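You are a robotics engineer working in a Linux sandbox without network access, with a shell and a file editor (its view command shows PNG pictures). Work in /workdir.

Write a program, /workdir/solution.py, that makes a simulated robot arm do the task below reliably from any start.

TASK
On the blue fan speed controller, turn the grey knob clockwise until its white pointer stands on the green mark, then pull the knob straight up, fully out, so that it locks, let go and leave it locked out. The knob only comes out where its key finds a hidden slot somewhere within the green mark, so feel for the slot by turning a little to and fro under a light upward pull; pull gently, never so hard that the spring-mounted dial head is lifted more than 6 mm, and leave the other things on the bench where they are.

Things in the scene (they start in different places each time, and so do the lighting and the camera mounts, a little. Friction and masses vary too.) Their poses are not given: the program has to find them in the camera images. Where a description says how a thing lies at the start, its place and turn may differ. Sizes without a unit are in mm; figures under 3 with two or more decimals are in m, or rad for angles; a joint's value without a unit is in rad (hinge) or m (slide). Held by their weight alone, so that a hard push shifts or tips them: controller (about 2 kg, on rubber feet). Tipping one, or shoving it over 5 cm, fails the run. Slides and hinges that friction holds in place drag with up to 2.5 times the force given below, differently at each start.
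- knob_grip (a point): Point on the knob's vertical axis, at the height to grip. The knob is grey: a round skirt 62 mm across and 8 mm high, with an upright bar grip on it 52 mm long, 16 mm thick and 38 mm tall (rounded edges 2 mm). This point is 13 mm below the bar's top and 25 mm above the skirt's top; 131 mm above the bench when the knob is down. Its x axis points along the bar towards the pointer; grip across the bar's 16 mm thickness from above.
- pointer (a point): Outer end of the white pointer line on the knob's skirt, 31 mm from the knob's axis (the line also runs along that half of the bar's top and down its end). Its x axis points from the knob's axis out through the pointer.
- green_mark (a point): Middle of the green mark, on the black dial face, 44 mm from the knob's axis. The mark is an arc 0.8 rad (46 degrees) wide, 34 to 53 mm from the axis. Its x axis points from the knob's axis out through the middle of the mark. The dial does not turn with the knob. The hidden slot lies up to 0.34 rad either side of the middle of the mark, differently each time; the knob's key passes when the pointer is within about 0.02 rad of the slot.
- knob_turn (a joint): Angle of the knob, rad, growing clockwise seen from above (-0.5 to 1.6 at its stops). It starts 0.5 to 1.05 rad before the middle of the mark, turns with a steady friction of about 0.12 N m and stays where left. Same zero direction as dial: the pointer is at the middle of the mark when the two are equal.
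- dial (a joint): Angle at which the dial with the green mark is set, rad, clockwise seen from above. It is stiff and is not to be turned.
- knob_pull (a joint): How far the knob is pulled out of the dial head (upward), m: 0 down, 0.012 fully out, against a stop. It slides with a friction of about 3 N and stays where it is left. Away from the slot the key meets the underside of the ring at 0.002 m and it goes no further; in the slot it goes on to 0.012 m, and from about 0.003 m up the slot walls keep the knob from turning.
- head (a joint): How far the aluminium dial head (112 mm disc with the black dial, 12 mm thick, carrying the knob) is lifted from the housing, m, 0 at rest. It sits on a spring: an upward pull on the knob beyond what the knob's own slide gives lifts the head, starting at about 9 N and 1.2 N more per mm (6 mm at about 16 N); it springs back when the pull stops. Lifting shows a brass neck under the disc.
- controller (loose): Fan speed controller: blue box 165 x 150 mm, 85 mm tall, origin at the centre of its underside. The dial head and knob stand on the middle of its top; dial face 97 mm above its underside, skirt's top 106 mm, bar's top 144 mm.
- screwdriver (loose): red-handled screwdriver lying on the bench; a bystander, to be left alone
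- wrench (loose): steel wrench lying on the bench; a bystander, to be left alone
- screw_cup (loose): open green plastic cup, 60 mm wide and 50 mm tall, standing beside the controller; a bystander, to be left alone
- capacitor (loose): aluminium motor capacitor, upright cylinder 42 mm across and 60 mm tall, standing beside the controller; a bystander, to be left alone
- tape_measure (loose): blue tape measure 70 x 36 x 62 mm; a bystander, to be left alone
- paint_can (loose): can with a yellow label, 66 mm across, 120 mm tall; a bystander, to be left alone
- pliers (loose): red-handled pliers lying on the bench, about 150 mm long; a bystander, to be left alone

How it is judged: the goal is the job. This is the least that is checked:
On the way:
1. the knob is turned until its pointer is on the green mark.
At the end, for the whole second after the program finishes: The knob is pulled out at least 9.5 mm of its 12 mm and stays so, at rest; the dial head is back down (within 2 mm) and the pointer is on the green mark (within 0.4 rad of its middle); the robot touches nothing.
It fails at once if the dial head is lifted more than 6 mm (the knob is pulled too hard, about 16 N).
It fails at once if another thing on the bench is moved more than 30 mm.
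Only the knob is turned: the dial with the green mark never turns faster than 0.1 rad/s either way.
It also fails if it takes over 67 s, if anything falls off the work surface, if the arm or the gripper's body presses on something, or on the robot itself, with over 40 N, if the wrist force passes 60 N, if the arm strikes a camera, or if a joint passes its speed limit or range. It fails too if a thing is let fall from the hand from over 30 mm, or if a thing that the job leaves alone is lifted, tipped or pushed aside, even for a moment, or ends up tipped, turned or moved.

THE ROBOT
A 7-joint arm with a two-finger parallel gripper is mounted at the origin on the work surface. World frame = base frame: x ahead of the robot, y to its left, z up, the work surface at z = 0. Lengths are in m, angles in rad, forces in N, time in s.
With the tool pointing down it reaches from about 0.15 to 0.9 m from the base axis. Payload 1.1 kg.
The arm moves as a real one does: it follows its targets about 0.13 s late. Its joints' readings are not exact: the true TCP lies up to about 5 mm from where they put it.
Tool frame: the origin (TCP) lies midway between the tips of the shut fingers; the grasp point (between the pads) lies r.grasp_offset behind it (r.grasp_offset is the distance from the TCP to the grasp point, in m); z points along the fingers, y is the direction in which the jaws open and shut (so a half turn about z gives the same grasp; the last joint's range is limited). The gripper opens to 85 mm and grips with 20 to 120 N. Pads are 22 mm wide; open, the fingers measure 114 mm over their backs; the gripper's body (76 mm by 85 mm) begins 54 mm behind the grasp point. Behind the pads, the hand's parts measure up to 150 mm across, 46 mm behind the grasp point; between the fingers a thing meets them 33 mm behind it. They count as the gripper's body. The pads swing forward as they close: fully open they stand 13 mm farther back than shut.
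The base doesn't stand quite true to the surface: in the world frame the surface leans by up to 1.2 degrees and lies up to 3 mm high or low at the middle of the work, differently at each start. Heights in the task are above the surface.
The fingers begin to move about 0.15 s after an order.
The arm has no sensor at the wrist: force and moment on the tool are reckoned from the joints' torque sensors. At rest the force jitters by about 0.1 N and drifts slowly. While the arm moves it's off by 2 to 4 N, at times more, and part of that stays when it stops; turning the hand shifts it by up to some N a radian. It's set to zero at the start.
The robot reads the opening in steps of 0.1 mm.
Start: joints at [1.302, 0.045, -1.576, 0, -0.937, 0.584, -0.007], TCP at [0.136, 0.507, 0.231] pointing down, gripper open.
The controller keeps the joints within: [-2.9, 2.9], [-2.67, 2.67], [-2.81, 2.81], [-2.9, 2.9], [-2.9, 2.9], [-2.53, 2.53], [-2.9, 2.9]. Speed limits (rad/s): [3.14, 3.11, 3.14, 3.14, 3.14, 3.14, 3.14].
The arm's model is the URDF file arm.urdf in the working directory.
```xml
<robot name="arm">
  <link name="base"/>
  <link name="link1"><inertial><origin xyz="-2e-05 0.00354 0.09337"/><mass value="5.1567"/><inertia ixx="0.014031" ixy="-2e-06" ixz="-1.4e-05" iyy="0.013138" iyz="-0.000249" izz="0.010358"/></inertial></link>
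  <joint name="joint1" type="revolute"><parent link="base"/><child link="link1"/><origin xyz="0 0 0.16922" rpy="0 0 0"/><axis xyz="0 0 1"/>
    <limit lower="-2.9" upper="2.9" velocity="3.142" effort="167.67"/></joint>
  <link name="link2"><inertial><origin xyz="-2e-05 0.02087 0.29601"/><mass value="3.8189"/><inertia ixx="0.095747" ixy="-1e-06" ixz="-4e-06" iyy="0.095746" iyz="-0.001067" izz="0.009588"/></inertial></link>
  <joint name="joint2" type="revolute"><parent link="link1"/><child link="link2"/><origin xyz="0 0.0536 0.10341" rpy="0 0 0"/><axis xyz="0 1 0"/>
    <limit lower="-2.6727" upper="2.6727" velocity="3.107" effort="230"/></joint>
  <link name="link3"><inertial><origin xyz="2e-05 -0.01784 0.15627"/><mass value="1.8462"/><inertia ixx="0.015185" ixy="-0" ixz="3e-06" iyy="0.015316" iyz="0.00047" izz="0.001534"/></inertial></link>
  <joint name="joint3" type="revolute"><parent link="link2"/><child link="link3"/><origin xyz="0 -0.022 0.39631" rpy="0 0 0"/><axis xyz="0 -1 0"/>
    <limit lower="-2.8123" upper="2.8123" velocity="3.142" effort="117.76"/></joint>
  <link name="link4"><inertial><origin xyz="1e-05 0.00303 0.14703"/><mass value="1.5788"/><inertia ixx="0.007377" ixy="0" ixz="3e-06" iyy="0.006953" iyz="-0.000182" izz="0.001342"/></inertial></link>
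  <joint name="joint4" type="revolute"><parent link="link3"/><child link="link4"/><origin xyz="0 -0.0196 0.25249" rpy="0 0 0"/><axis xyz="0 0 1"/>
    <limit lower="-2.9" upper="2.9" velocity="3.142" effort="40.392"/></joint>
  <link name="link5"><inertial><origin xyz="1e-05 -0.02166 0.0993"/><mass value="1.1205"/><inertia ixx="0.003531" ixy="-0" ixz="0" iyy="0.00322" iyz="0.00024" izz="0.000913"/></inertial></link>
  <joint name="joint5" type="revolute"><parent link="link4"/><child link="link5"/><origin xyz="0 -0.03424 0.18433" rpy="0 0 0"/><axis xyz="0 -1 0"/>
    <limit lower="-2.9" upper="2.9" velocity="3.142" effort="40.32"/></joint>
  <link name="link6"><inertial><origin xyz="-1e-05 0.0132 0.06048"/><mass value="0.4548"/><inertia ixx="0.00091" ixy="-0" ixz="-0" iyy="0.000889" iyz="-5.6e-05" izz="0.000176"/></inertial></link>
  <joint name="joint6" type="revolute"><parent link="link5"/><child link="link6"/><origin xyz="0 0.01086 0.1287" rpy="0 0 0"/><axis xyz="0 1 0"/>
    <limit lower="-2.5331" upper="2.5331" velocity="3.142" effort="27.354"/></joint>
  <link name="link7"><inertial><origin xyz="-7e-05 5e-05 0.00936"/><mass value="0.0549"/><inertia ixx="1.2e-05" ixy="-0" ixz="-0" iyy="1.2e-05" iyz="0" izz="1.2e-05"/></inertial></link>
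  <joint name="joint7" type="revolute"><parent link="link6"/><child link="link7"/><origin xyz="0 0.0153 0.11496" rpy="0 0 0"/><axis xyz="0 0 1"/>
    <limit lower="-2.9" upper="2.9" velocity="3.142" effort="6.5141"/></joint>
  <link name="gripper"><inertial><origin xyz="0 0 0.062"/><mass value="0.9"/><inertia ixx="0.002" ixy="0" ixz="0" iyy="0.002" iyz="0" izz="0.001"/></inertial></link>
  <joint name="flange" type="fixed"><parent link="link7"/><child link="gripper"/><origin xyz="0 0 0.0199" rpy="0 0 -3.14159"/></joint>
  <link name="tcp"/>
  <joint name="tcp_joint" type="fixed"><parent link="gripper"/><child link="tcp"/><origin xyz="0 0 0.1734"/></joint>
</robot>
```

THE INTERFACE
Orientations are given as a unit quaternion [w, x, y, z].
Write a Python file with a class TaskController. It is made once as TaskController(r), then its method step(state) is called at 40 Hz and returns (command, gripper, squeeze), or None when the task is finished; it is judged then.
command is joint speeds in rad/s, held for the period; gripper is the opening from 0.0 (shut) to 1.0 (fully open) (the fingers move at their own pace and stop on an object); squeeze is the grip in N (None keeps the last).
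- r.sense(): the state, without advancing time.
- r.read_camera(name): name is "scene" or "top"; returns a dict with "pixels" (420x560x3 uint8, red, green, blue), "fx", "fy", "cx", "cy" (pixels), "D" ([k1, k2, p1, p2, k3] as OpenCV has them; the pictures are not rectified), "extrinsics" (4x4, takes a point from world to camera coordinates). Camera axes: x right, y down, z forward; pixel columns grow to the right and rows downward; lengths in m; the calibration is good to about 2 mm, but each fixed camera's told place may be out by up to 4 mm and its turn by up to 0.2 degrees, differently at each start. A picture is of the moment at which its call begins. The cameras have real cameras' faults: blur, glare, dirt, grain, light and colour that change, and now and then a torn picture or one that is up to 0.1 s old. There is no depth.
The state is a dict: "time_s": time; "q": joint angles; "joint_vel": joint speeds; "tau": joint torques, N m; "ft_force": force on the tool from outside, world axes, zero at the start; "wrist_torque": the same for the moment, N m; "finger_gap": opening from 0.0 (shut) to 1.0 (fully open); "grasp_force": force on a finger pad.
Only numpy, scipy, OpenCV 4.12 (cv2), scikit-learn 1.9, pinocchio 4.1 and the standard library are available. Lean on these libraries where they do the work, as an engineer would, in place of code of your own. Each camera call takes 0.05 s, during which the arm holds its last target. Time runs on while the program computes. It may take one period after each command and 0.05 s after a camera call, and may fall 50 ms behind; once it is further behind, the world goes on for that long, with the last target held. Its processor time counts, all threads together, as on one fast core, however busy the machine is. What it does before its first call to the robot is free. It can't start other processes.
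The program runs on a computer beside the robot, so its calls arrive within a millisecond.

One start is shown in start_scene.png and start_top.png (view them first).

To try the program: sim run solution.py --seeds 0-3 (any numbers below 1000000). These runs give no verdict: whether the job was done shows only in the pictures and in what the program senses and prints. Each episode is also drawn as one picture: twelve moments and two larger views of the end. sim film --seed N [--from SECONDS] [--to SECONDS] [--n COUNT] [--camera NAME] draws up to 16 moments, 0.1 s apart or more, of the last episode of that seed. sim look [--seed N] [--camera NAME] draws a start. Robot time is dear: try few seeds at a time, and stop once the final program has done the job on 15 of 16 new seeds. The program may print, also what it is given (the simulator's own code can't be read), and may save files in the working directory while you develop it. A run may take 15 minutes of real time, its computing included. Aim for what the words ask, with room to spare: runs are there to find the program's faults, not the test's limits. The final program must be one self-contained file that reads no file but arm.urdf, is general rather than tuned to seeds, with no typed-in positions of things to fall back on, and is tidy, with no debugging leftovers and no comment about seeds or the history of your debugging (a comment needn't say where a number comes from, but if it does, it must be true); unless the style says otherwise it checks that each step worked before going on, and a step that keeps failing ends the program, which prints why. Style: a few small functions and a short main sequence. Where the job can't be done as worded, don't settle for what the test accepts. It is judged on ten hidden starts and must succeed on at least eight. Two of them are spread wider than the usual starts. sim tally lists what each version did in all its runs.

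View /workdir/start_scene.png

View /workdir/start_top.png

```bash
cd /workdir; ls -la; sim --help; nproc; python -V; cat arm.urdf | head -5
```

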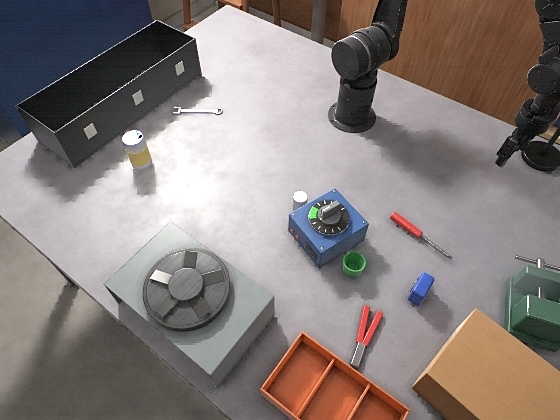

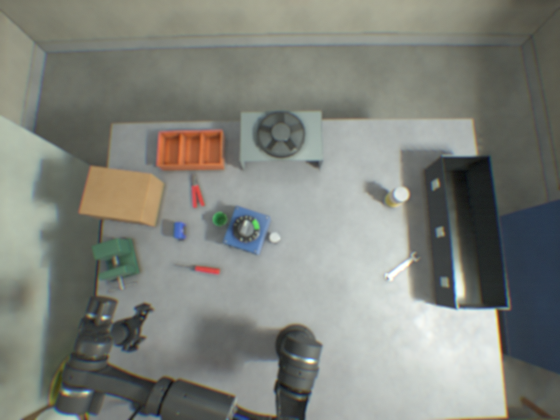

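```text
total 628
drwxr-xr-x  3 agent agent   4096 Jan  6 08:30 .
drwxr-xr-x 23 root  root    4096 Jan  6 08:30 ..
-rw-r--r--  1 agent agent   3468 Jan  1  1970 arm.urdf
drwxr-xr-x  2 agent agent   4096 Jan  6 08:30 pics
-rw-r--r--  1 agent agent 374247 Jan  1  1970 start_scene.png
-rw-r--r--  1 agent agent 246642 Jan  1  1970 start_top.png
usage: sim [-h] {run,look,film,tally} ...

positional arguments:
  {run,look,film,tally}

options:
  -h, --help            show this help message and exit
4
Python 3.13.15
<robot name="arm">
  <link name="base"/>
  <link name="link1"><inertial><origin xyz="-2e-05 0.00354 0.09337"/><mass value="5.1567"/><inertia ixx="0.014031" ixy="-2e-06" ixz="-1.4e-05" iyy="0.013138" iyz="-0.000249" izz="0.010358"/></inertial></link>
  <joint name="joint1" type="revolute"><parent link="base"/><child link="link1"/><origin xyz="0 0 0.16922" rpy="0 0 0"/><axis xyz="0 0 1"/>
    <limit lower="-2.9" upper="2.9" velocity="3.142" effort="167.67"/></joint>
```

```bash
cd /workdir; for c in run look film tally; do sim $c --help; done; ls pics
mkdir -p dev data
cat > dev/grab.py <<'E'
import numpy as np, pickle, time, os
class TaskController:
    def __init__(s,r):
        s.r=r
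        print([a for a in dir(r) if not a.startswith('_')], r.grasp_offset)
        d={'scene':[],'top':[]}
        for i in range(8):
            for n in d: d[n].append(r.read_camera(n))
        st=r.sense(); print(st)
        for n in d: print(n,{k:v for k,v in d[n][0].items() if k!='pixels'})
        k=int(abs(d['scene'][0]['extrinsics'][0,3])*1e6)
        pickle.dump(d,open(f'data/g_{k}.pkl','wb')); print(k)
    def step(s,st): return None
E
sim run dev/grab.py --seeds 0-1; ls data pics
```

```text
usage: sim run [-h] [--seeds SEEDS] [--film] program

positional arguments:
  program

options:
  -h, --help     show this help message and exit
  --seeds SEEDS
  --film
usage: sim look [-h] [--seed SEED] [--camera CAMERA]

options:
  -h, --help       show this help message and exit
  --seed SEED
  --camera CAMERA
usage: sim film [-h] [--seed SEED] [--from START] [--to STOP] [--n N]
                [--camera CAMERA]

options:
  -h, --help       show this help message and exit
  --seed SEED
  --from START
  --to STOP
  --n N
  --camera CAMERA
usage: sim tally [-h] [program]

positional arguments:
  program

options:
  -h, --help  show this help message and exit
seed 0: ran (2.1 s)
  peaks (forces smoothed over 0.04 s; joint_speed as a share of its limit): {'wrist_N': 0.06, 'joint_speed': 0.0}
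  printed:
    ['IKError', 'grasp_offset', 'read_camera', 'sense'] 0.0187
    {'time_s': 0.8, 'q': array([ 1.30149615e+00,  4.51966463e-02, -1.57573193e+00,  7.13895727e-05,
           -9.36927458e-01,  5.84385485e-01, -7.50855754e-03]), 'joint_vel': array([ 0.00061977, -0.00085935,  0.00121556,  0.00049903,  0.00060184,
           -0.00046146, -0.00018556]), 'tau': array([-1.10970652e-01, -3.32266126e+01,  2.72988447e+01, -7.15434897e-01,
            1.75466600e+00, -1.76009592e-01,  2.44247455e-02]), 'ft_force': array([-0.34318182, -0.51806427,  0.0759837 ]), 'wrist_torque': array([-0.1075657 ,  0.03941101,  0.03670443]), 'grasp_force': 0.0, 'finger_gap': 1.0004215456674472}
    scene {'fx': 429.1875, 'fy': 429.1875, 'cx': 276.805, 'cy': 189.98749999999998, 'D': array([-0.,  0.,  0.,  0.,  0.]), 'extrinsics': array([[-0.60065677,  0.79935857,  0.0154055 ,  0.25833711],
           [ 0.63827287,  0.49103908, -0.59286454, -0.2507954 ],
           [-0.48147605, -0.34627519, -0.80515484,  1.55684352],
           [ 0.        ,  0.        ,  0.        ,  1.        ]])}
    top {'fx': 290.75, 'fy': 290.75, 'cx': 285.0, 'cy': 228.0, 'D': array([-0.0284,  0.    ,  0.    ,  0.    ,  0.    ]), 'extrinsics': array([[-0.00589168, -0.99994111, -0.00911387,  0.01059839],
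           [-0.9867965 ,  0.00728895, -0.16180093,  0.48782467],
           [ 0.16185783,  0.00804026, -0.98678133,  1.16632424],
           [ 0.        ,  0.        ,  0.        ,  1.        ]])}
    258337
seed 1: ran (2.1 s)
  peaks (forces smoothed over 0.04 s; joint_speed as a share of its limit): {'wrist_N': 0.02, 'joint_speed': 0.0}
  printed:
    ['IKError', 'grasp_offset', 'read_camera', 'sense'] 0.0187
    {'time_s': 0.8, 'q': array([ 1.30151112e+00,  4.51987498e-02, -1.57654531e+00,  8.79485994e-05,
           -9.36937604e-01,  5.84407632e-01, -7.50555240e-03]), 'joint_vel': array([ 8.27171208e-06, -6.98524089e-04,  1.42771273e-04, -3.58874781e-04,
            1.26352910e-03,  5.96394643e-04, -5.58214945e-04]), 'tau': array([-3.97534864e-01, -3.24902013e+01,  2.14098594e+01, -7.37337161e-01,
            1.54877848e+00, -5.07819952e-03, -1.14252154e-02]), 'ft_force': array([0.04868576, 0.03719555, 0.0197241 ]), 'wrist_torque': array([ 0.00393171, -0.00488735,  0.00415632]), 'grasp_force': 0.0, 'finger_gap': 1.0004215456674472}
    scene {'fx': 429.1875, 'fy': 429.1875, 'cx': 276.805, 'cy': 189.98749999999998, 'D': array([-0.,  0.,  0.,  0.,  0.]), 'extrinsics': array([[-0.57122015,  0.82067837,  0.01394838,  0.23753654],
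           [ 0.64382259,  0.45853379, -0.61256774, -0.26181149],
           [-0.5091169 , -0.34093075, -0.79029501,  1.53114889],
           [ 0.        ,  0.        ,  0.        ,  1.        ]])}
    top {'fx': 290.75, 'fy': 290.75, 'cx': 285.0, 'cy': 228.0, 'D': array([-0.0284,  0.    ,  0.    ,  0.    ,  0.    ]), 'extrinsics': array([[-0.02000649, -0.99979888, -0.00138967,  0.0302439 ],
           [-0.98783749,  0.01998147, -0.15420063,  0.48707062],
           [ 0.15419738, -0.00171225, -0.98803858,  1.19202427],
           [ 0.        ,  0.        ,  0.        ,  1.        ]])}
    237536
2 run
data:
g_237536.pkl
g_258337.pkl

pics:
```

```bash
cd /workdir; sed -i '/print(\[a/d; /st=r.sense/d; /for n in d: print/d' dev/grab.py; sim run dev/grab.py --seeds 2-9 | grep -v peaks
cat > dev/mont.py <<'E'
import pickle,glob,cv2,numpy as np,os
fs=sorted(glob.glob('data/g_*.pkl'),key=os.path.getmtime)
for n in ['scene','top']:
    ims=[pickle.load(open(f,'rb'))[n][0]['pixels'] for f in fs][:9]
    cv2.imwrite(f'pics/m_{n}.png',np.vstack([np.hstack(ims[i:i+3]) for i in (0,3,6)])[...,::-1])
E
python dev/mont.py
```

View /workdir/pics/m_scene.png

View /workdir/pics/m_top.png

```text
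seed 2: ran (2.1 s)
  printed:
    278367
seed 3: ran (2.1 s)
  printed:
    274506
seed 4: ran (2.1 s)
  printed:
    229196
seed 5: ran (2.1 s)
  printed:
    286496
seed 6: ran (2.1 s)
  printed:
    248042
seed 7: ran (2.1 s)
  printed:
    273049
seed 8: ran (2.1 s)
  printed:
    259438
seed 9: ran (2.1 s)
  printed:
    268140
8 run
```

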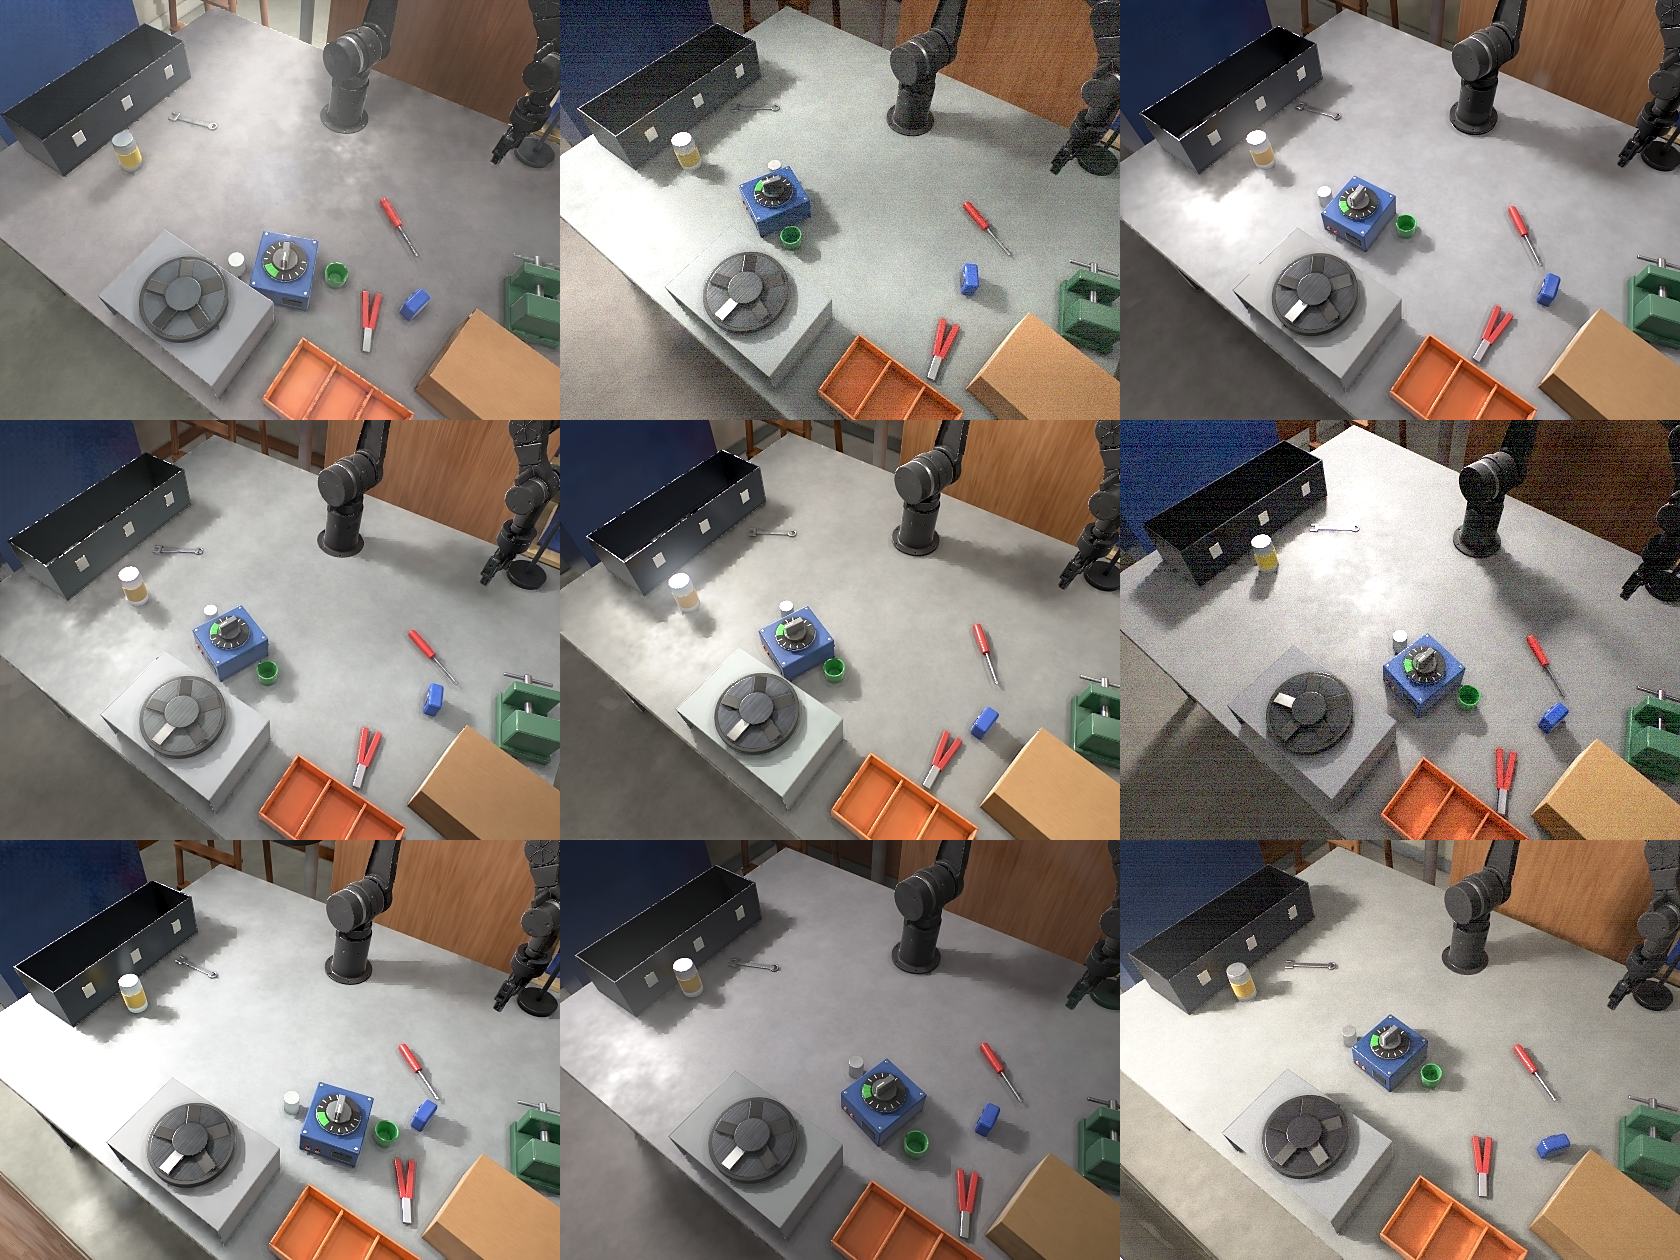

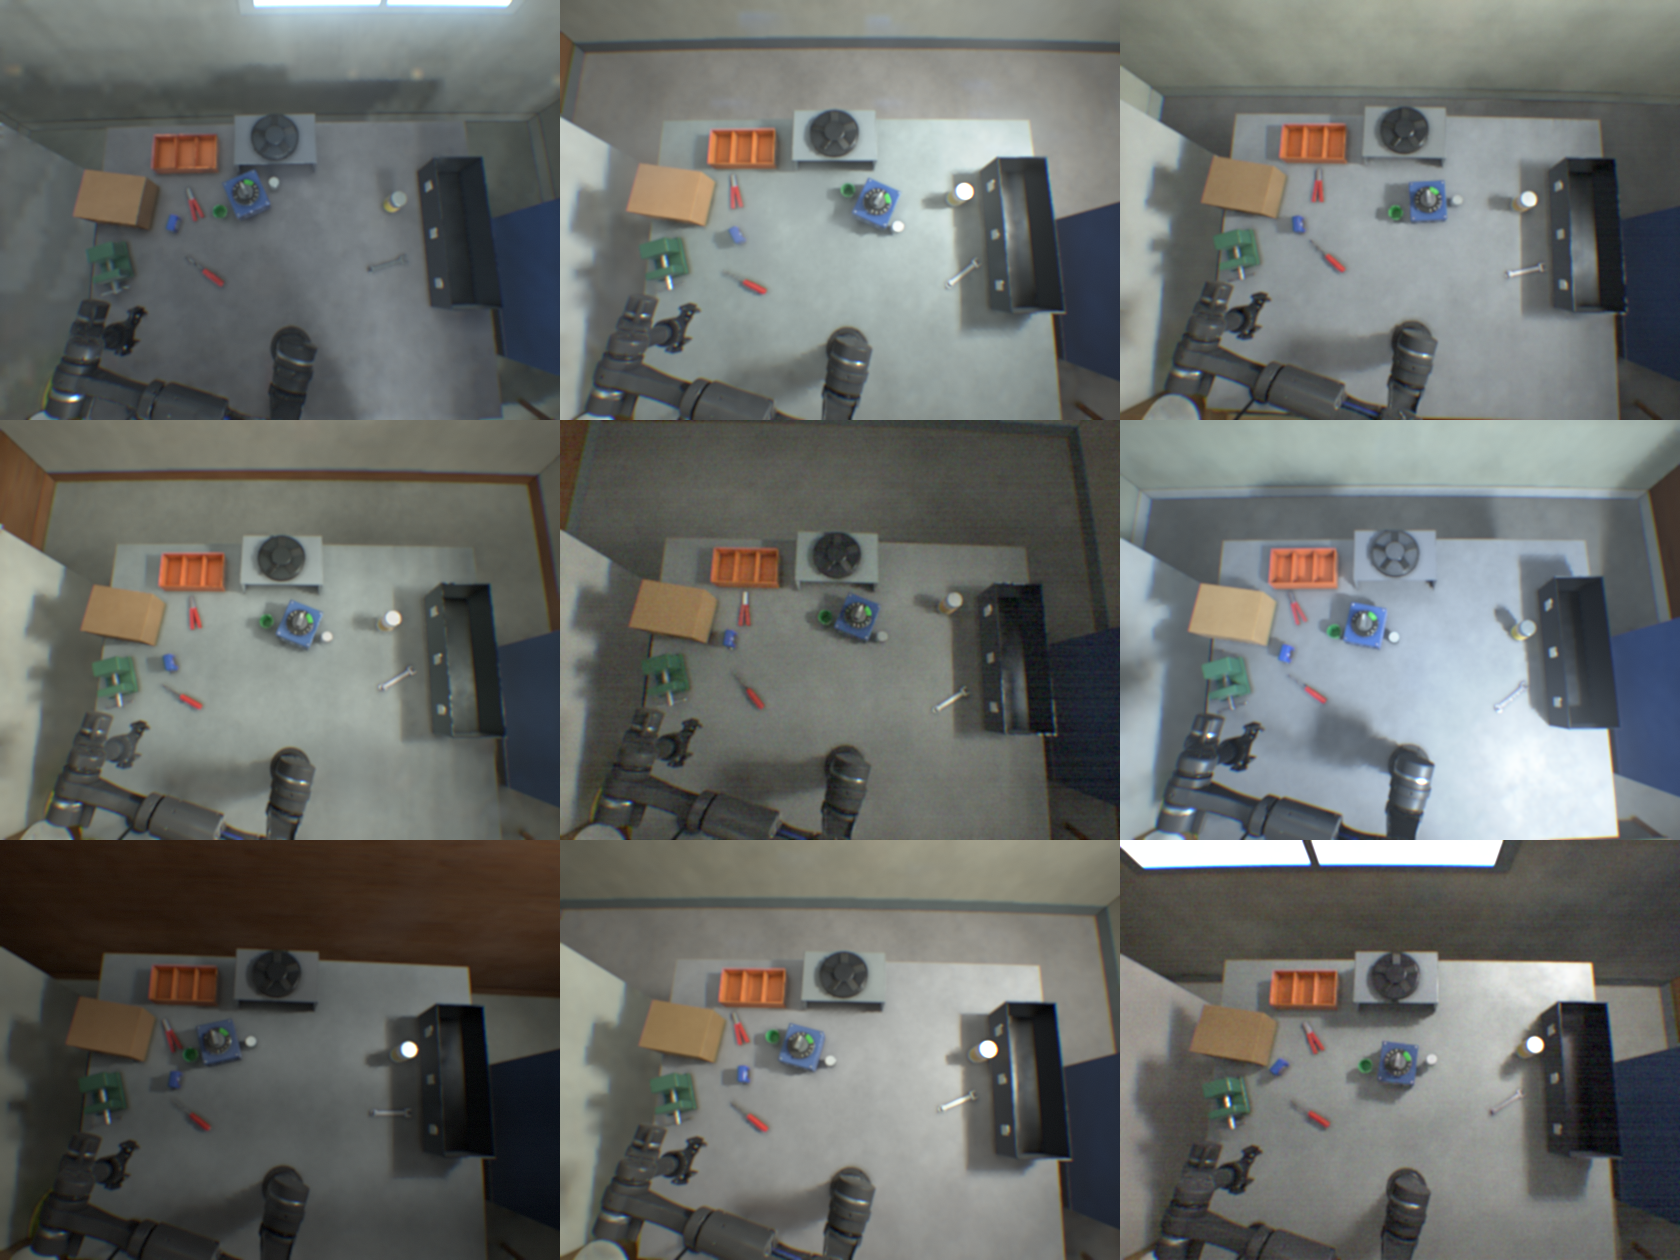

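```bash
cd /workdir; cat > dev/zoom.py <<'E'
import pickle,glob,cv2,numpy as np,os
fs=sorted(glob.glob('data/g_*.pkl'),key=os.path.getmtime)
def proj(c,P):
    E=c['extrinsics'];K=np.array([[c['fx'],0,c['cx']],[0,c['fy'],c['cy']],[0,0,1]])
    return cv2.projectPoints(np.asarray(P,float).reshape(-1,3),cv2.Rodrigues(E[:3,:3])[0],E[:3,3],K,c['D'])[0].reshape(-1,2)
out={'scene':[],'top':[]}
for f in fs:
    d=pickle.load(open(f,'rb'))
    for n in out:
        c=d[n][0]; im=np.median([x['pixels'] for x in d[n]],0).astype(np.float32)
        xs=np.arange(.2,.8,.004);ys=np.arange(-.45,.45,.004)
        X,Y=np.meshgrid(xs,ys);uv=proj(c,np.stack([X,Y,X*0+.085],-1)).reshape(*X.shape,2).astype(np.float32)
        o=cv2.remap(im,uv[...,0],uv[...,1],cv2.INTER_LINEAR)
        b=((o[...,2]-o[...,0])/(o.sum(-1)+20)>.15).astype(np.float32)
        s=cv2.GaussianBlur(b,(0,0),12);i=np.unravel_index(s.argmax(),s.shape)
        p=proj(c,[X[i],Y[i],.09])[0]; print(n,X[i],Y[i])
        h=48 if n=='scene' else 30
        cr=cv2.getRectSubPix(im,(2*h,2*h),(float(round(p[0]))+.5,float(round(p[1]))+.5))
        out[n].append(cv2.resize(cr,(400,400),interpolation=cv2.INTER_CUBIC))
for n in out:
    ims=out[n]+[out[n][0]*0]*2
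    cv2.imwrite(f'pics/z_{n}.png',np.vstack([np.hstack(ims[i:i+4]) for i in (0,4,8)])[...,::-1].clip(0,255))
E
python dev/zoom.py
```

View /workdir/pics/z_scene.png

View /workdir/pics/z_top.png

```text
scene 0.6960000000000004 0.20200000000000057
top 0.5920000000000003 0.16600000000000054
scene 0.6000000000000003 -0.061999999999999666
top 0.5400000000000003 -0.10999999999999971
scene 0.6240000000000003 -0.02199999999999963
top 0.5280000000000002 -0.05799999999999966
scene 0.6240000000000003 0.010000000000000397
top 0.5440000000000003 -0.017999999999999627
scene 0.6280000000000003 0.030000000000000415
top 0.5720000000000003 -0.025999999999999635
scene 0.6280000000000003 0.19000000000000056
top 0.5240000000000002 0.16600000000000054
scene 0.6400000000000003 0.29800000000000065
top 0.4240000000000002 0.4460000000000008
scene 0.6160000000000003 0.22200000000000059
top 0.5160000000000002 0.21000000000000058
scene 0.5680000000000003 0.05000000000000043
top 0.46400000000000025 0.018000000000000405
scene 0.6640000000000004 0.010000000000000397
top 0.5760000000000003 -0.05799999999999966
[ WARN:0@0.964] global loadsave.cpp:1063 imwrite_ Unsupported depth image for selected encoder is fallbacked to CV_8U.
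```

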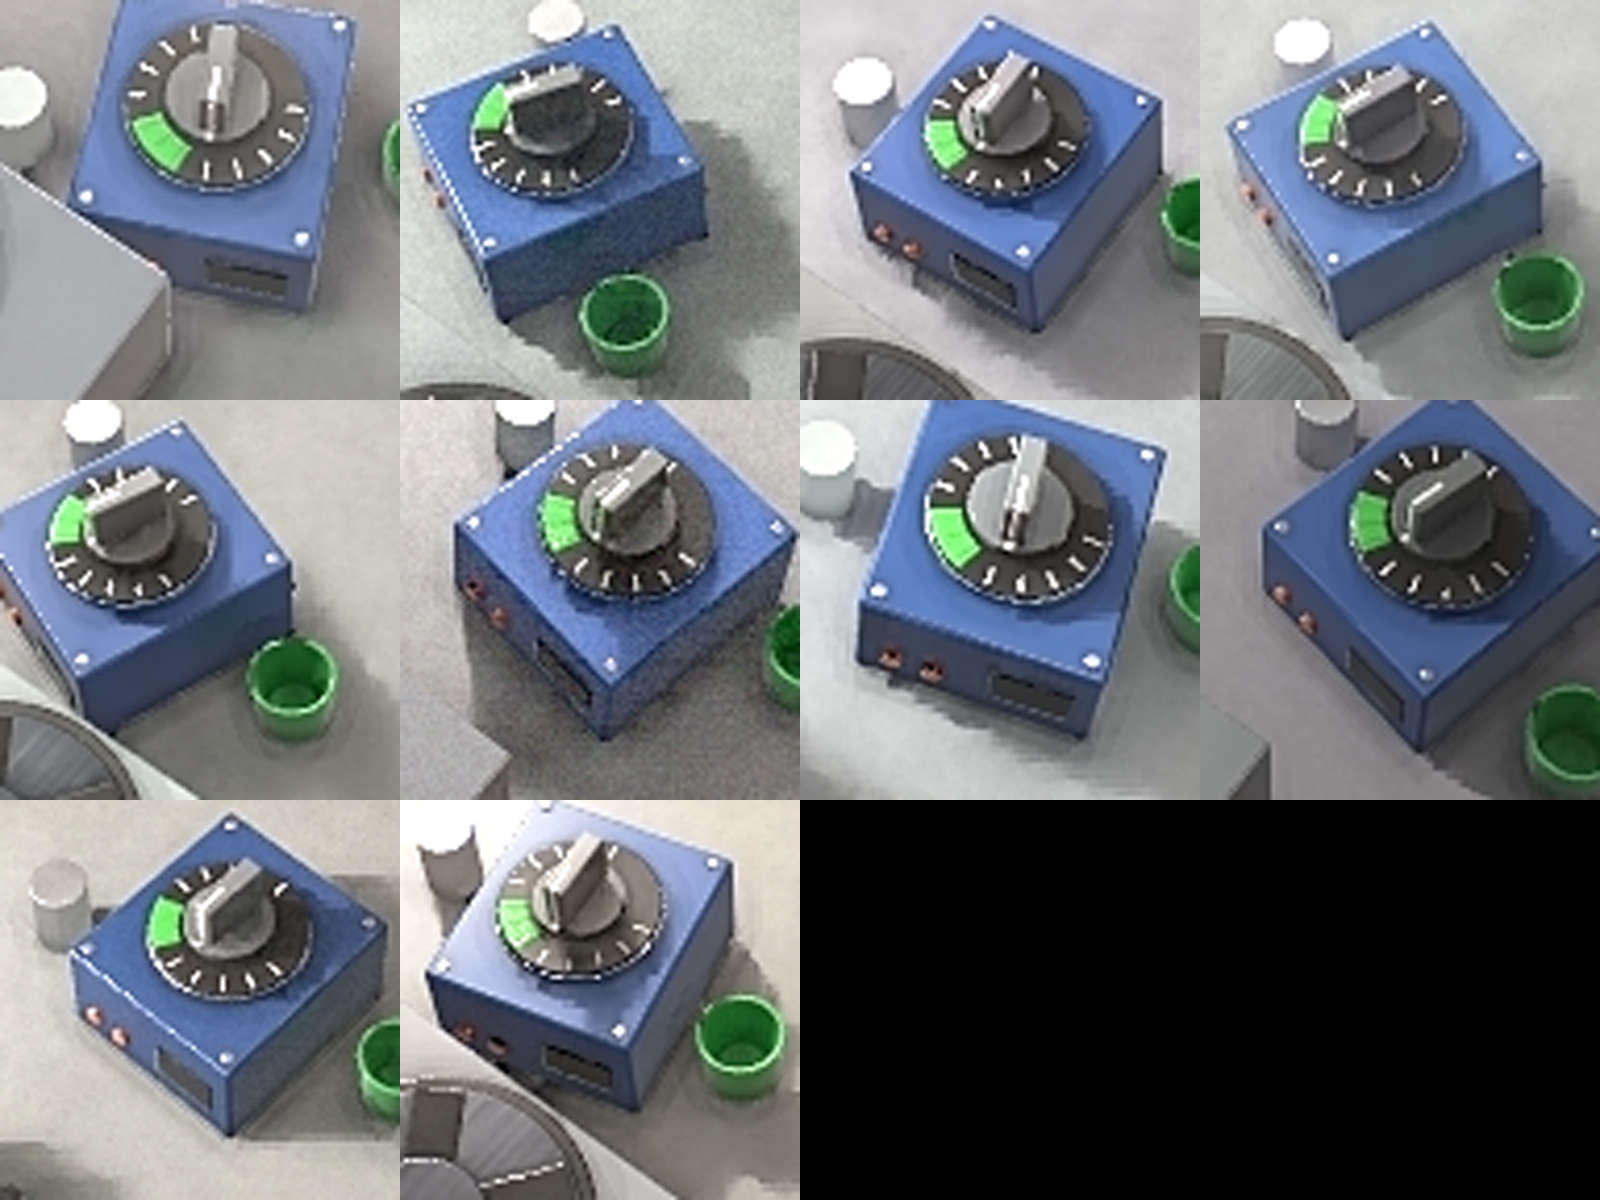

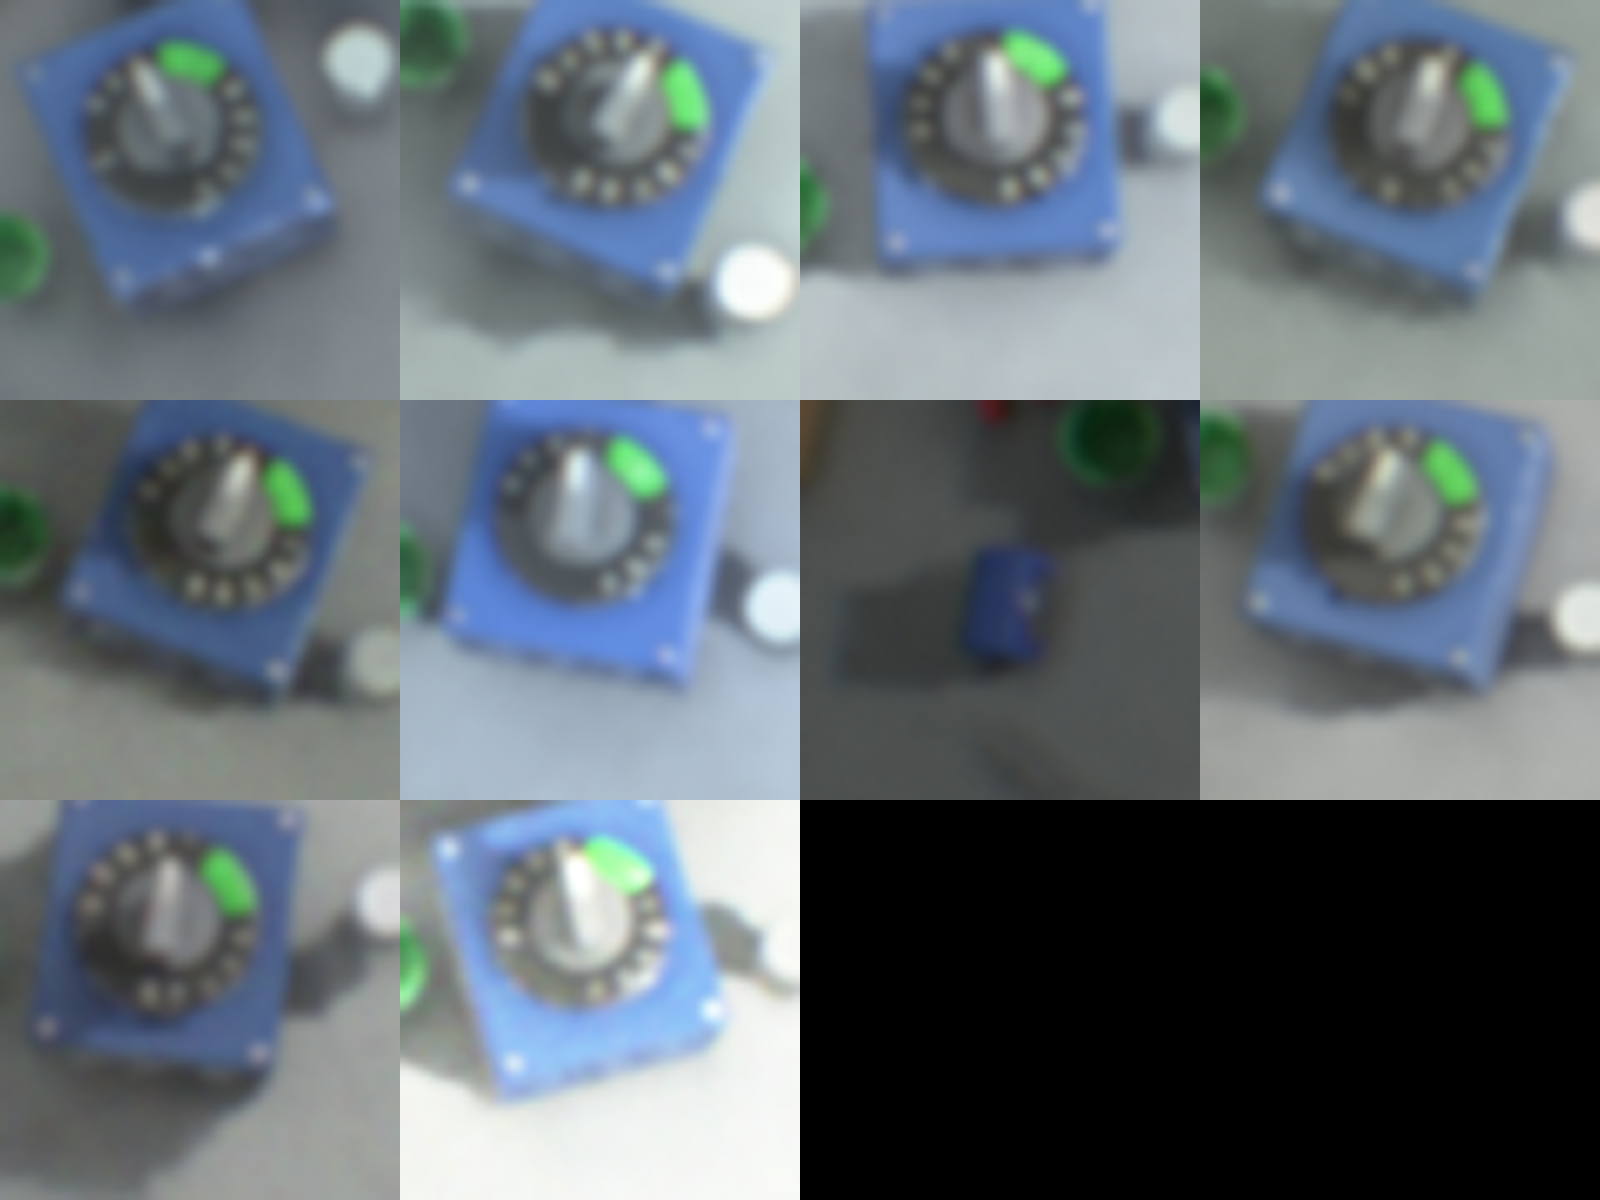

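```bash
cd /workdir; cat > dev/vision.py <<'E'
import cv2
import numpy as np
from scipy.optimize import least_squares

cv2.setNumThreads(1)

# Heights above the bench and sizes of the controller's parts, m.
Z_BOX, Z_DIAL, Z_SKIRT, Z_BAR = 0.085, 0.097, 0.106, 0.144
R_HEAD, R_SKIRT, R_PLATE = 0.056, 0.031, 0.069
BAR_HALF_LENGTH, BAR_HALF_WIDTH = 0.026, 0.008
MARK_RADII, MARK_HALF_ANGLE = (0.034, 0.053), 0.4
CAMERA_BLUR = {"scene": 0.6, "top": 1.1}  # pixels


class Failure(Exception):
    """A step did not work; the message says why."""


def project(view, points):
    """Pixel coordinates of world points."""
    p = np.asarray(points) @ view["extrinsics"][:3, :3].T + view["extrinsics"][:3, 3]
    x, y = p[..., 0] / p[..., 2], p[..., 1] / p[..., 2]
    k1, k2, p1, p2, k3 = view["D"]
    r2 = x * x + y * y
    radial = 1 + r2 * (k1 + r2 * (k2 + r2 * k3))
    u = x * radial + 2 * p1 * x * y + p2 * (r2 + 2 * x * x)
    v = y * radial + 2 * p2 * x * y + p1 * (r2 + 2 * y * y)
    return np.stack([view["fx"] * u + view["cx"], view["fy"] * v + view["cy"]], -1)


def take_view(r, name, count=7):
    """A camera's median picture, which is free of tears and of most grain."""
    shots = [r.read_camera(name) for _ in range(count)]
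    pixels = np.median([s["pixels"] for s in shots], axis=0).astype(np.float32)
    return dict(shots[-1], pixels=pixels, blur=CAMERA_BLUR[name])


def arc(centre, radius, height, start=0.0, stop=2 * np.pi, count=40):
    a = np.linspace(start, stop, count)
    return centre + np.column_stack([radius * np.cos(a), radius * np.sin(a), np.full(count, height)])


def locate_dial(views):
    """Rough bench point under the dial and the mark's bearing: a disc with green on it, ringed by blue."""
    cell = 0.004
    x, y = np.meshgrid(np.arange(0.1, 0.95, cell), np.arange(-0.7, 0.7, cell))
    grid = np.stack([x, y, np.full_like(x, Z_DIAL)], -1)
    blue, green = 0, 0
    for view in views:
        flat = cv2.remap(view["pixels"], project(view, grid).astype(np.float32), None, cv2.INTER_LINEAR)
        flat /= np.median(flat[flat.sum(-1) > 0], axis=0)
        red_, green_, blue_ = np.moveaxis(flat / (flat.sum(-1, keepdims=True) + 0.2), -1, 0)
        blue = blue + np.clip((blue_ - red_ - 0.04) / 0.1, 0, 1) / len(views)
        green = green + np.clip((green_ - np.maximum(red_, blue_) - 0.02) / 0.1, 0, 1) / len(views)
    radius = np.hypot(*np.mgrid[-20:21, -20:21]) * cell

    def ring_mean(image, inner, outer):
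        kernel = ((radius >= inner) & (radius <= outer)).astype(np.float32)
        return cv2.filter2D(image, -1, kernel / kernel.sum())

    score = (ring_mean(blue, R_HEAD + 0.004, R_PLATE + 0.004) - ring_mean(blue, 0, R_HEAD - 0.004)) \
        * np.clip(ring_mean(green, *MARK_RADII) / 0.04, 0, 1)
    best = np.unravel_index(score.argmax(), score.shape)
    if score[best] < 0.3:
        raise Failure("no blue controller with a green mark is in sight")
    dx, dy = x - x[best], y - y[best]
    weight = green * (np.hypot(dx, dy) < R_HEAD)
    print('score', score[best])
    return np.array([x[best], y[best], 0.0]), np.arctan2((weight * dy).sum(), (weight * dx).sum())


def model_faces(eye, base, mark, bar):
    """Outlines of the dial's and the knob's faces, in the order in which they cover each other."""
    def hull(radius, low, high):
        return np.vstack([arc(base, radius, low), arc(base, radius, high)])

    def on_bar(*corners):
        c, s = np.cos(bar), np.sin(bar)
        return base + np.array(corners) @ np.array([[c, s, 0], [-s, c, 0], [0, 0, 1]])

    ends = mark - MARK_HALF_ANGLE, mark + MARK_HALF_ANGLE
    l, w, line = BAR_HALF_LENGTH, BAR_HALF_WIDTH, 0.0015
    to_eye = eye - base
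    end = l * np.sign(to_eye[0] * np.cos(bar) + to_eye[1] * np.sin(bar))
    side = w * np.sign(to_eye[1] * np.cos(bar) - to_eye[0] * np.sin(bar))
    return [
        hull(R_HEAD, Z_BOX, Z_DIAL),
        arc(base, R_HEAD, Z_DIAL),
        arc(base, R_HEAD - 0.002, Z_DIAL),
        np.vstack([arc(base, MARK_RADII[0], Z_DIAL, *ends, 8), arc(base, MARK_RADII[1], Z_DIAL, *ends, 8)[::-1]]),
        hull(R_SKIRT, Z_DIAL, Z_SKIRT),
        arc(base, R_SKIRT, Z_SKIRT),
        on_bar((-l, side, Z_SKIRT), (l, side, Z_SKIRT), (l, side, Z_BAR), (-l, side, Z_BAR)),
        on_bar((end, -w, Z_SKIRT), (end, w, Z_SKIRT), (end, w, Z_BAR), (end, -w, Z_BAR)),
        on_bar((-l, -w, Z_BAR), (l, -w, Z_BAR), (l, w, Z_BAR), (-l, w, Z_BAR)),
        on_bar((0, -line, Z_BAR), (l, -line, Z_BAR), (l, line, Z_BAR), (0, line, Z_BAR)),
    ]


class Patch:
    """The pixels around the dial in one view, compared with a drawing of the model."""
    FINE = 5  # drawing cells per pixel
    CHANNELS = np.array([[0.2, 0.2, 0.2], [-1, 0, 1], [-0.5, 1, -0.5]]).T  # brightness, blueness, greenness

    def __init__(self, view, base):
        self.view = view
        self.eye = np.linalg.inv(view["extrinsics"])[:3, 3]
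        outline = project(view, arc(base, R_PLATE, Z_BOX + 0.003))
        self.corner = np.floor(outline.min(0)).astype(int) - 3
        self.size = np.ceil(outline.max(0)).astype(int) + 4 - self.corner
        mask = np.zeros(self.size[::-1], np.uint8)
        cv2.fillPoly(mask, [np.rint(outline - self.corner).astype(np.int32)], 1)
        self.mask = mask > 0
        rows, columns = np.nonzero(mask)
        colours = view["pixels"][rows + self.corner[1], columns + self.corner[0]] @ self.CHANNELS
        self.colours = colours / np.sqrt(colours.var(0).sum())

    def misfit(self, base, mark, bar):
        """What is left of the pixels when each face is given the colour that suits it best."""
        labels = np.zeros(self.size[::-1] * self.FINE, np.uint8)
        faces = model_faces(self.eye, base, mark, bar)
        for label, face in enumerate(faces, 1):
            outline = np.rint(((project(self.view, face) - self.corner + 0.5) * self.FINE - 0.5) * 16).astype(np.int32)
            cv2.fillPoly(labels, [cv2.convexHull(outline) if len(face) > 40 else outline], label, shift=4)
        cover = np.dstack([cv2.resize(cv2.compare(labels, label, cv2.CMP_EQ), self.size, interpolation=cv2.INTER_AREA)
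                           for label in range(len(faces) + 1)]) / np.float32(255)
        cover = cv2.GaussianBlur(cover, (0, 0), self.view["blur"])[self.mask].astype(float)
        paint = np.linalg.solve(cover.T @ cover + 0.05 * np.eye(cover.shape[1]), cover.T @ self.colours)
        self.dbg = cover @ paint
        return (self.colours - cover @ paint).ravel()


def fit_knob(views):
    """Bench point under the knob's axis, and the bearings (anticlockwise) of the mark and the pointer."""
    base, mark = locate_dial(views)
    steps = np.array([0.001, 0.001, 0.001, 0.03, 0.04])
    pose = np.r_[base, mark, mark]
    for _ in range(2):
        patches = [Patch(view, pose[:3]) for view in views]

        def misfit(p):
            return np.concatenate([patch.misfit(p[:3], p[3], p[4]) for patch in patches])

        def slopes(p):
            return np.column_stack([(misfit(p + d) - misfit(p - d)) / (2 * d.sum()) for d in np.diag(steps)])

        trials = [np.r_[pose[:4], pose[3] + lead] for lead in np.arange(0.2, 1.45, 0.1)]
        pose = min(trials, key=lambda p: np.square(misfit(p)).sum())
        fit = least_squares(misfit, pose, slopes, x_scale=steps * 5, max_nfev=8, ftol=1e-3)
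        pose = fit.x
    return pose, patches, np.mean(fit.fun ** 2) * 3
E
cat > dev/tv.py <<'E'
import sys,pickle,glob,os,time
sys.path.insert(0,'dev')
from vision import *
fs=sorted(glob.glob('data/g_*.pkl'),key=os.path.getmtime)
class R:
    def __init__(s,d): s.d={k:iter(v) for k,v in d.items()}
    def read_camera(s,n): return next(s.d[n])
rows=[]
for f in fs:
    r=R(pickle.load(open(f,'rb'))); t=time.process_time()
    vs=[take_view(r,n) for n in ('scene','top')]
    pose,ps,res=fit_knob(vs); t=time.process_time()-t
    print(np.round(pose,4),'lead %.3f res %.3f t %.2f'%(pose[4]-pose[3],res,t))
    row=[]
    for p in ps:
        steps=np.array([.001,.001,.03,.04])
        m=lambda q:p.misfit(np.r_[q[:2],pose[2]],q[2],q[3])
        ft=least_squares(m,pose[[0,1,3,4]],lambda q:np.column_stack([(m(q+d)-m(q-d))/(2*d.sum()) for d in np.diag(steps)]),x_scale=steps*5,max_nfev=10)
        print('    ',np.round(ft.x-pose[[0,1,3,4]],4))
        x0,y0=p.corner; im=cv2.resize(p.view['pixels'][y0:y0+p.size[1],x0:x0+p.size[0]],None,fx=20,fy=20,interpolation=cv2.INTER_CUBIC).clip(0,255).astype(np.uint8)
        for i,fc in enumerate(model_faces(p.eye,pose[:3],pose[3],pose[4])):
            if i in(1,3,5,8): cv2.polylines(im,[((project(p.view,fc)-p.corner+.5)*20).astype(np.int32)],True,(255,0,0),2)
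        row.append(cv2.resize(im,(320,300),interpolation=cv2.INTER_AREA))
    rows.append(np.vstack(row))
cv2.imwrite('pics/fit.png',np.vstack([np.hstack(rows[:5]),np.hstack(rows[5:10])])[...,::-1])
E
OMP_NUM_THREADS=1 python dev/tv.py
```

View /workdir/pics/fit.png

```text
score 0.9210016
[ 0.6374  0.1781 -0.0079 -0.3052  0.4776] lead 0.783 res 0.166 t 0.65
     [ 0.0005 -0.0011 -0.0057 -0.0404]
     [-0.0024  0.0042  0.0304  0.0393]
score 0.9440926
[ 0.5826 -0.1176  0.0111 -1.274  -0.5675] lead 0.707 res 0.184 t 0.51
     [-0.0003  0.0005 -0.0108  0.0057]
     [ 0.0011 -0.001  -0.0263 -0.0109]
score 0.94739896
[ 0.5789 -0.0528 -0.0026 -0.604   0.0942] lead 0.698 res 0.159 t 0.47
     [-0.      0.      0.0003 -0.0013]
     [ 0.0005 -0.0005 -0.0049 -0.0092]
score 0.9595958
[ 0.5911 -0.0302 -0.0012 -1.175  -0.3746] lead 0.800 res 0.144 t 0.45
     [ 0.     -0.     -0.      0.0001]
     [-0.0003  0.      0.0124  0.0216]
score 0.917758
[ 0.6171 -0.038  -0.002  -1.1566 -0.4457] lead 0.711 res 0.246 t 0.48
     [-0.0005  0.0017 -0.0248 -0.0018]
     [ 0.0036 -0.0042 -0.0024 -0.0168]
score 0.95787054
[ 0.5751  0.1739  0.0016 -0.8501 -0.1515] lead 0.699 res 0.166 t 0.45
     [-0.0001 -0.0004  0.0078 -0.0392]
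     [ 0.0002  0.0018 -0.0245 -0.1082]
score 0.91802293
[ 0.5866  0.2824 -0.0046 -0.6424  0.3149] lead 0.957 res 0.201 t 0.61
     [0. 0. 0. 0.]
     [-0.0001  0.      0.0002  0.0002]
score 0.9797362
[ 0.5647  0.2174  0.0052 -0.9703 -0.41  ] lead 0.560 res 0.194 t 0.53
     [-0.0002  0.0004 -0.002  -0.0251]
     [-0.0008 -0.0026  0.041   0.0459]
score 0.94257176
[ 0.5125  0.0368 -0.0022 -1.0413 -0.2301] lead 0.811 res 0.204 t 0.54
     [ 0.0005 -0.0003 -0.0038  0.0383]
     [-0.0031 -0.0001  0.0551  0.097 ]
score 0.83363926
[ 6.198e-01 -4.400e-02 -5.000e-04 -6.186e-01  1.506e-01] lead 0.769 res 0.288 t 0.48
     [-0.0001  0.0004 -0.0078  0.0088]
     [ 0.0013 -0.0022  0.0426  0.0157]
```

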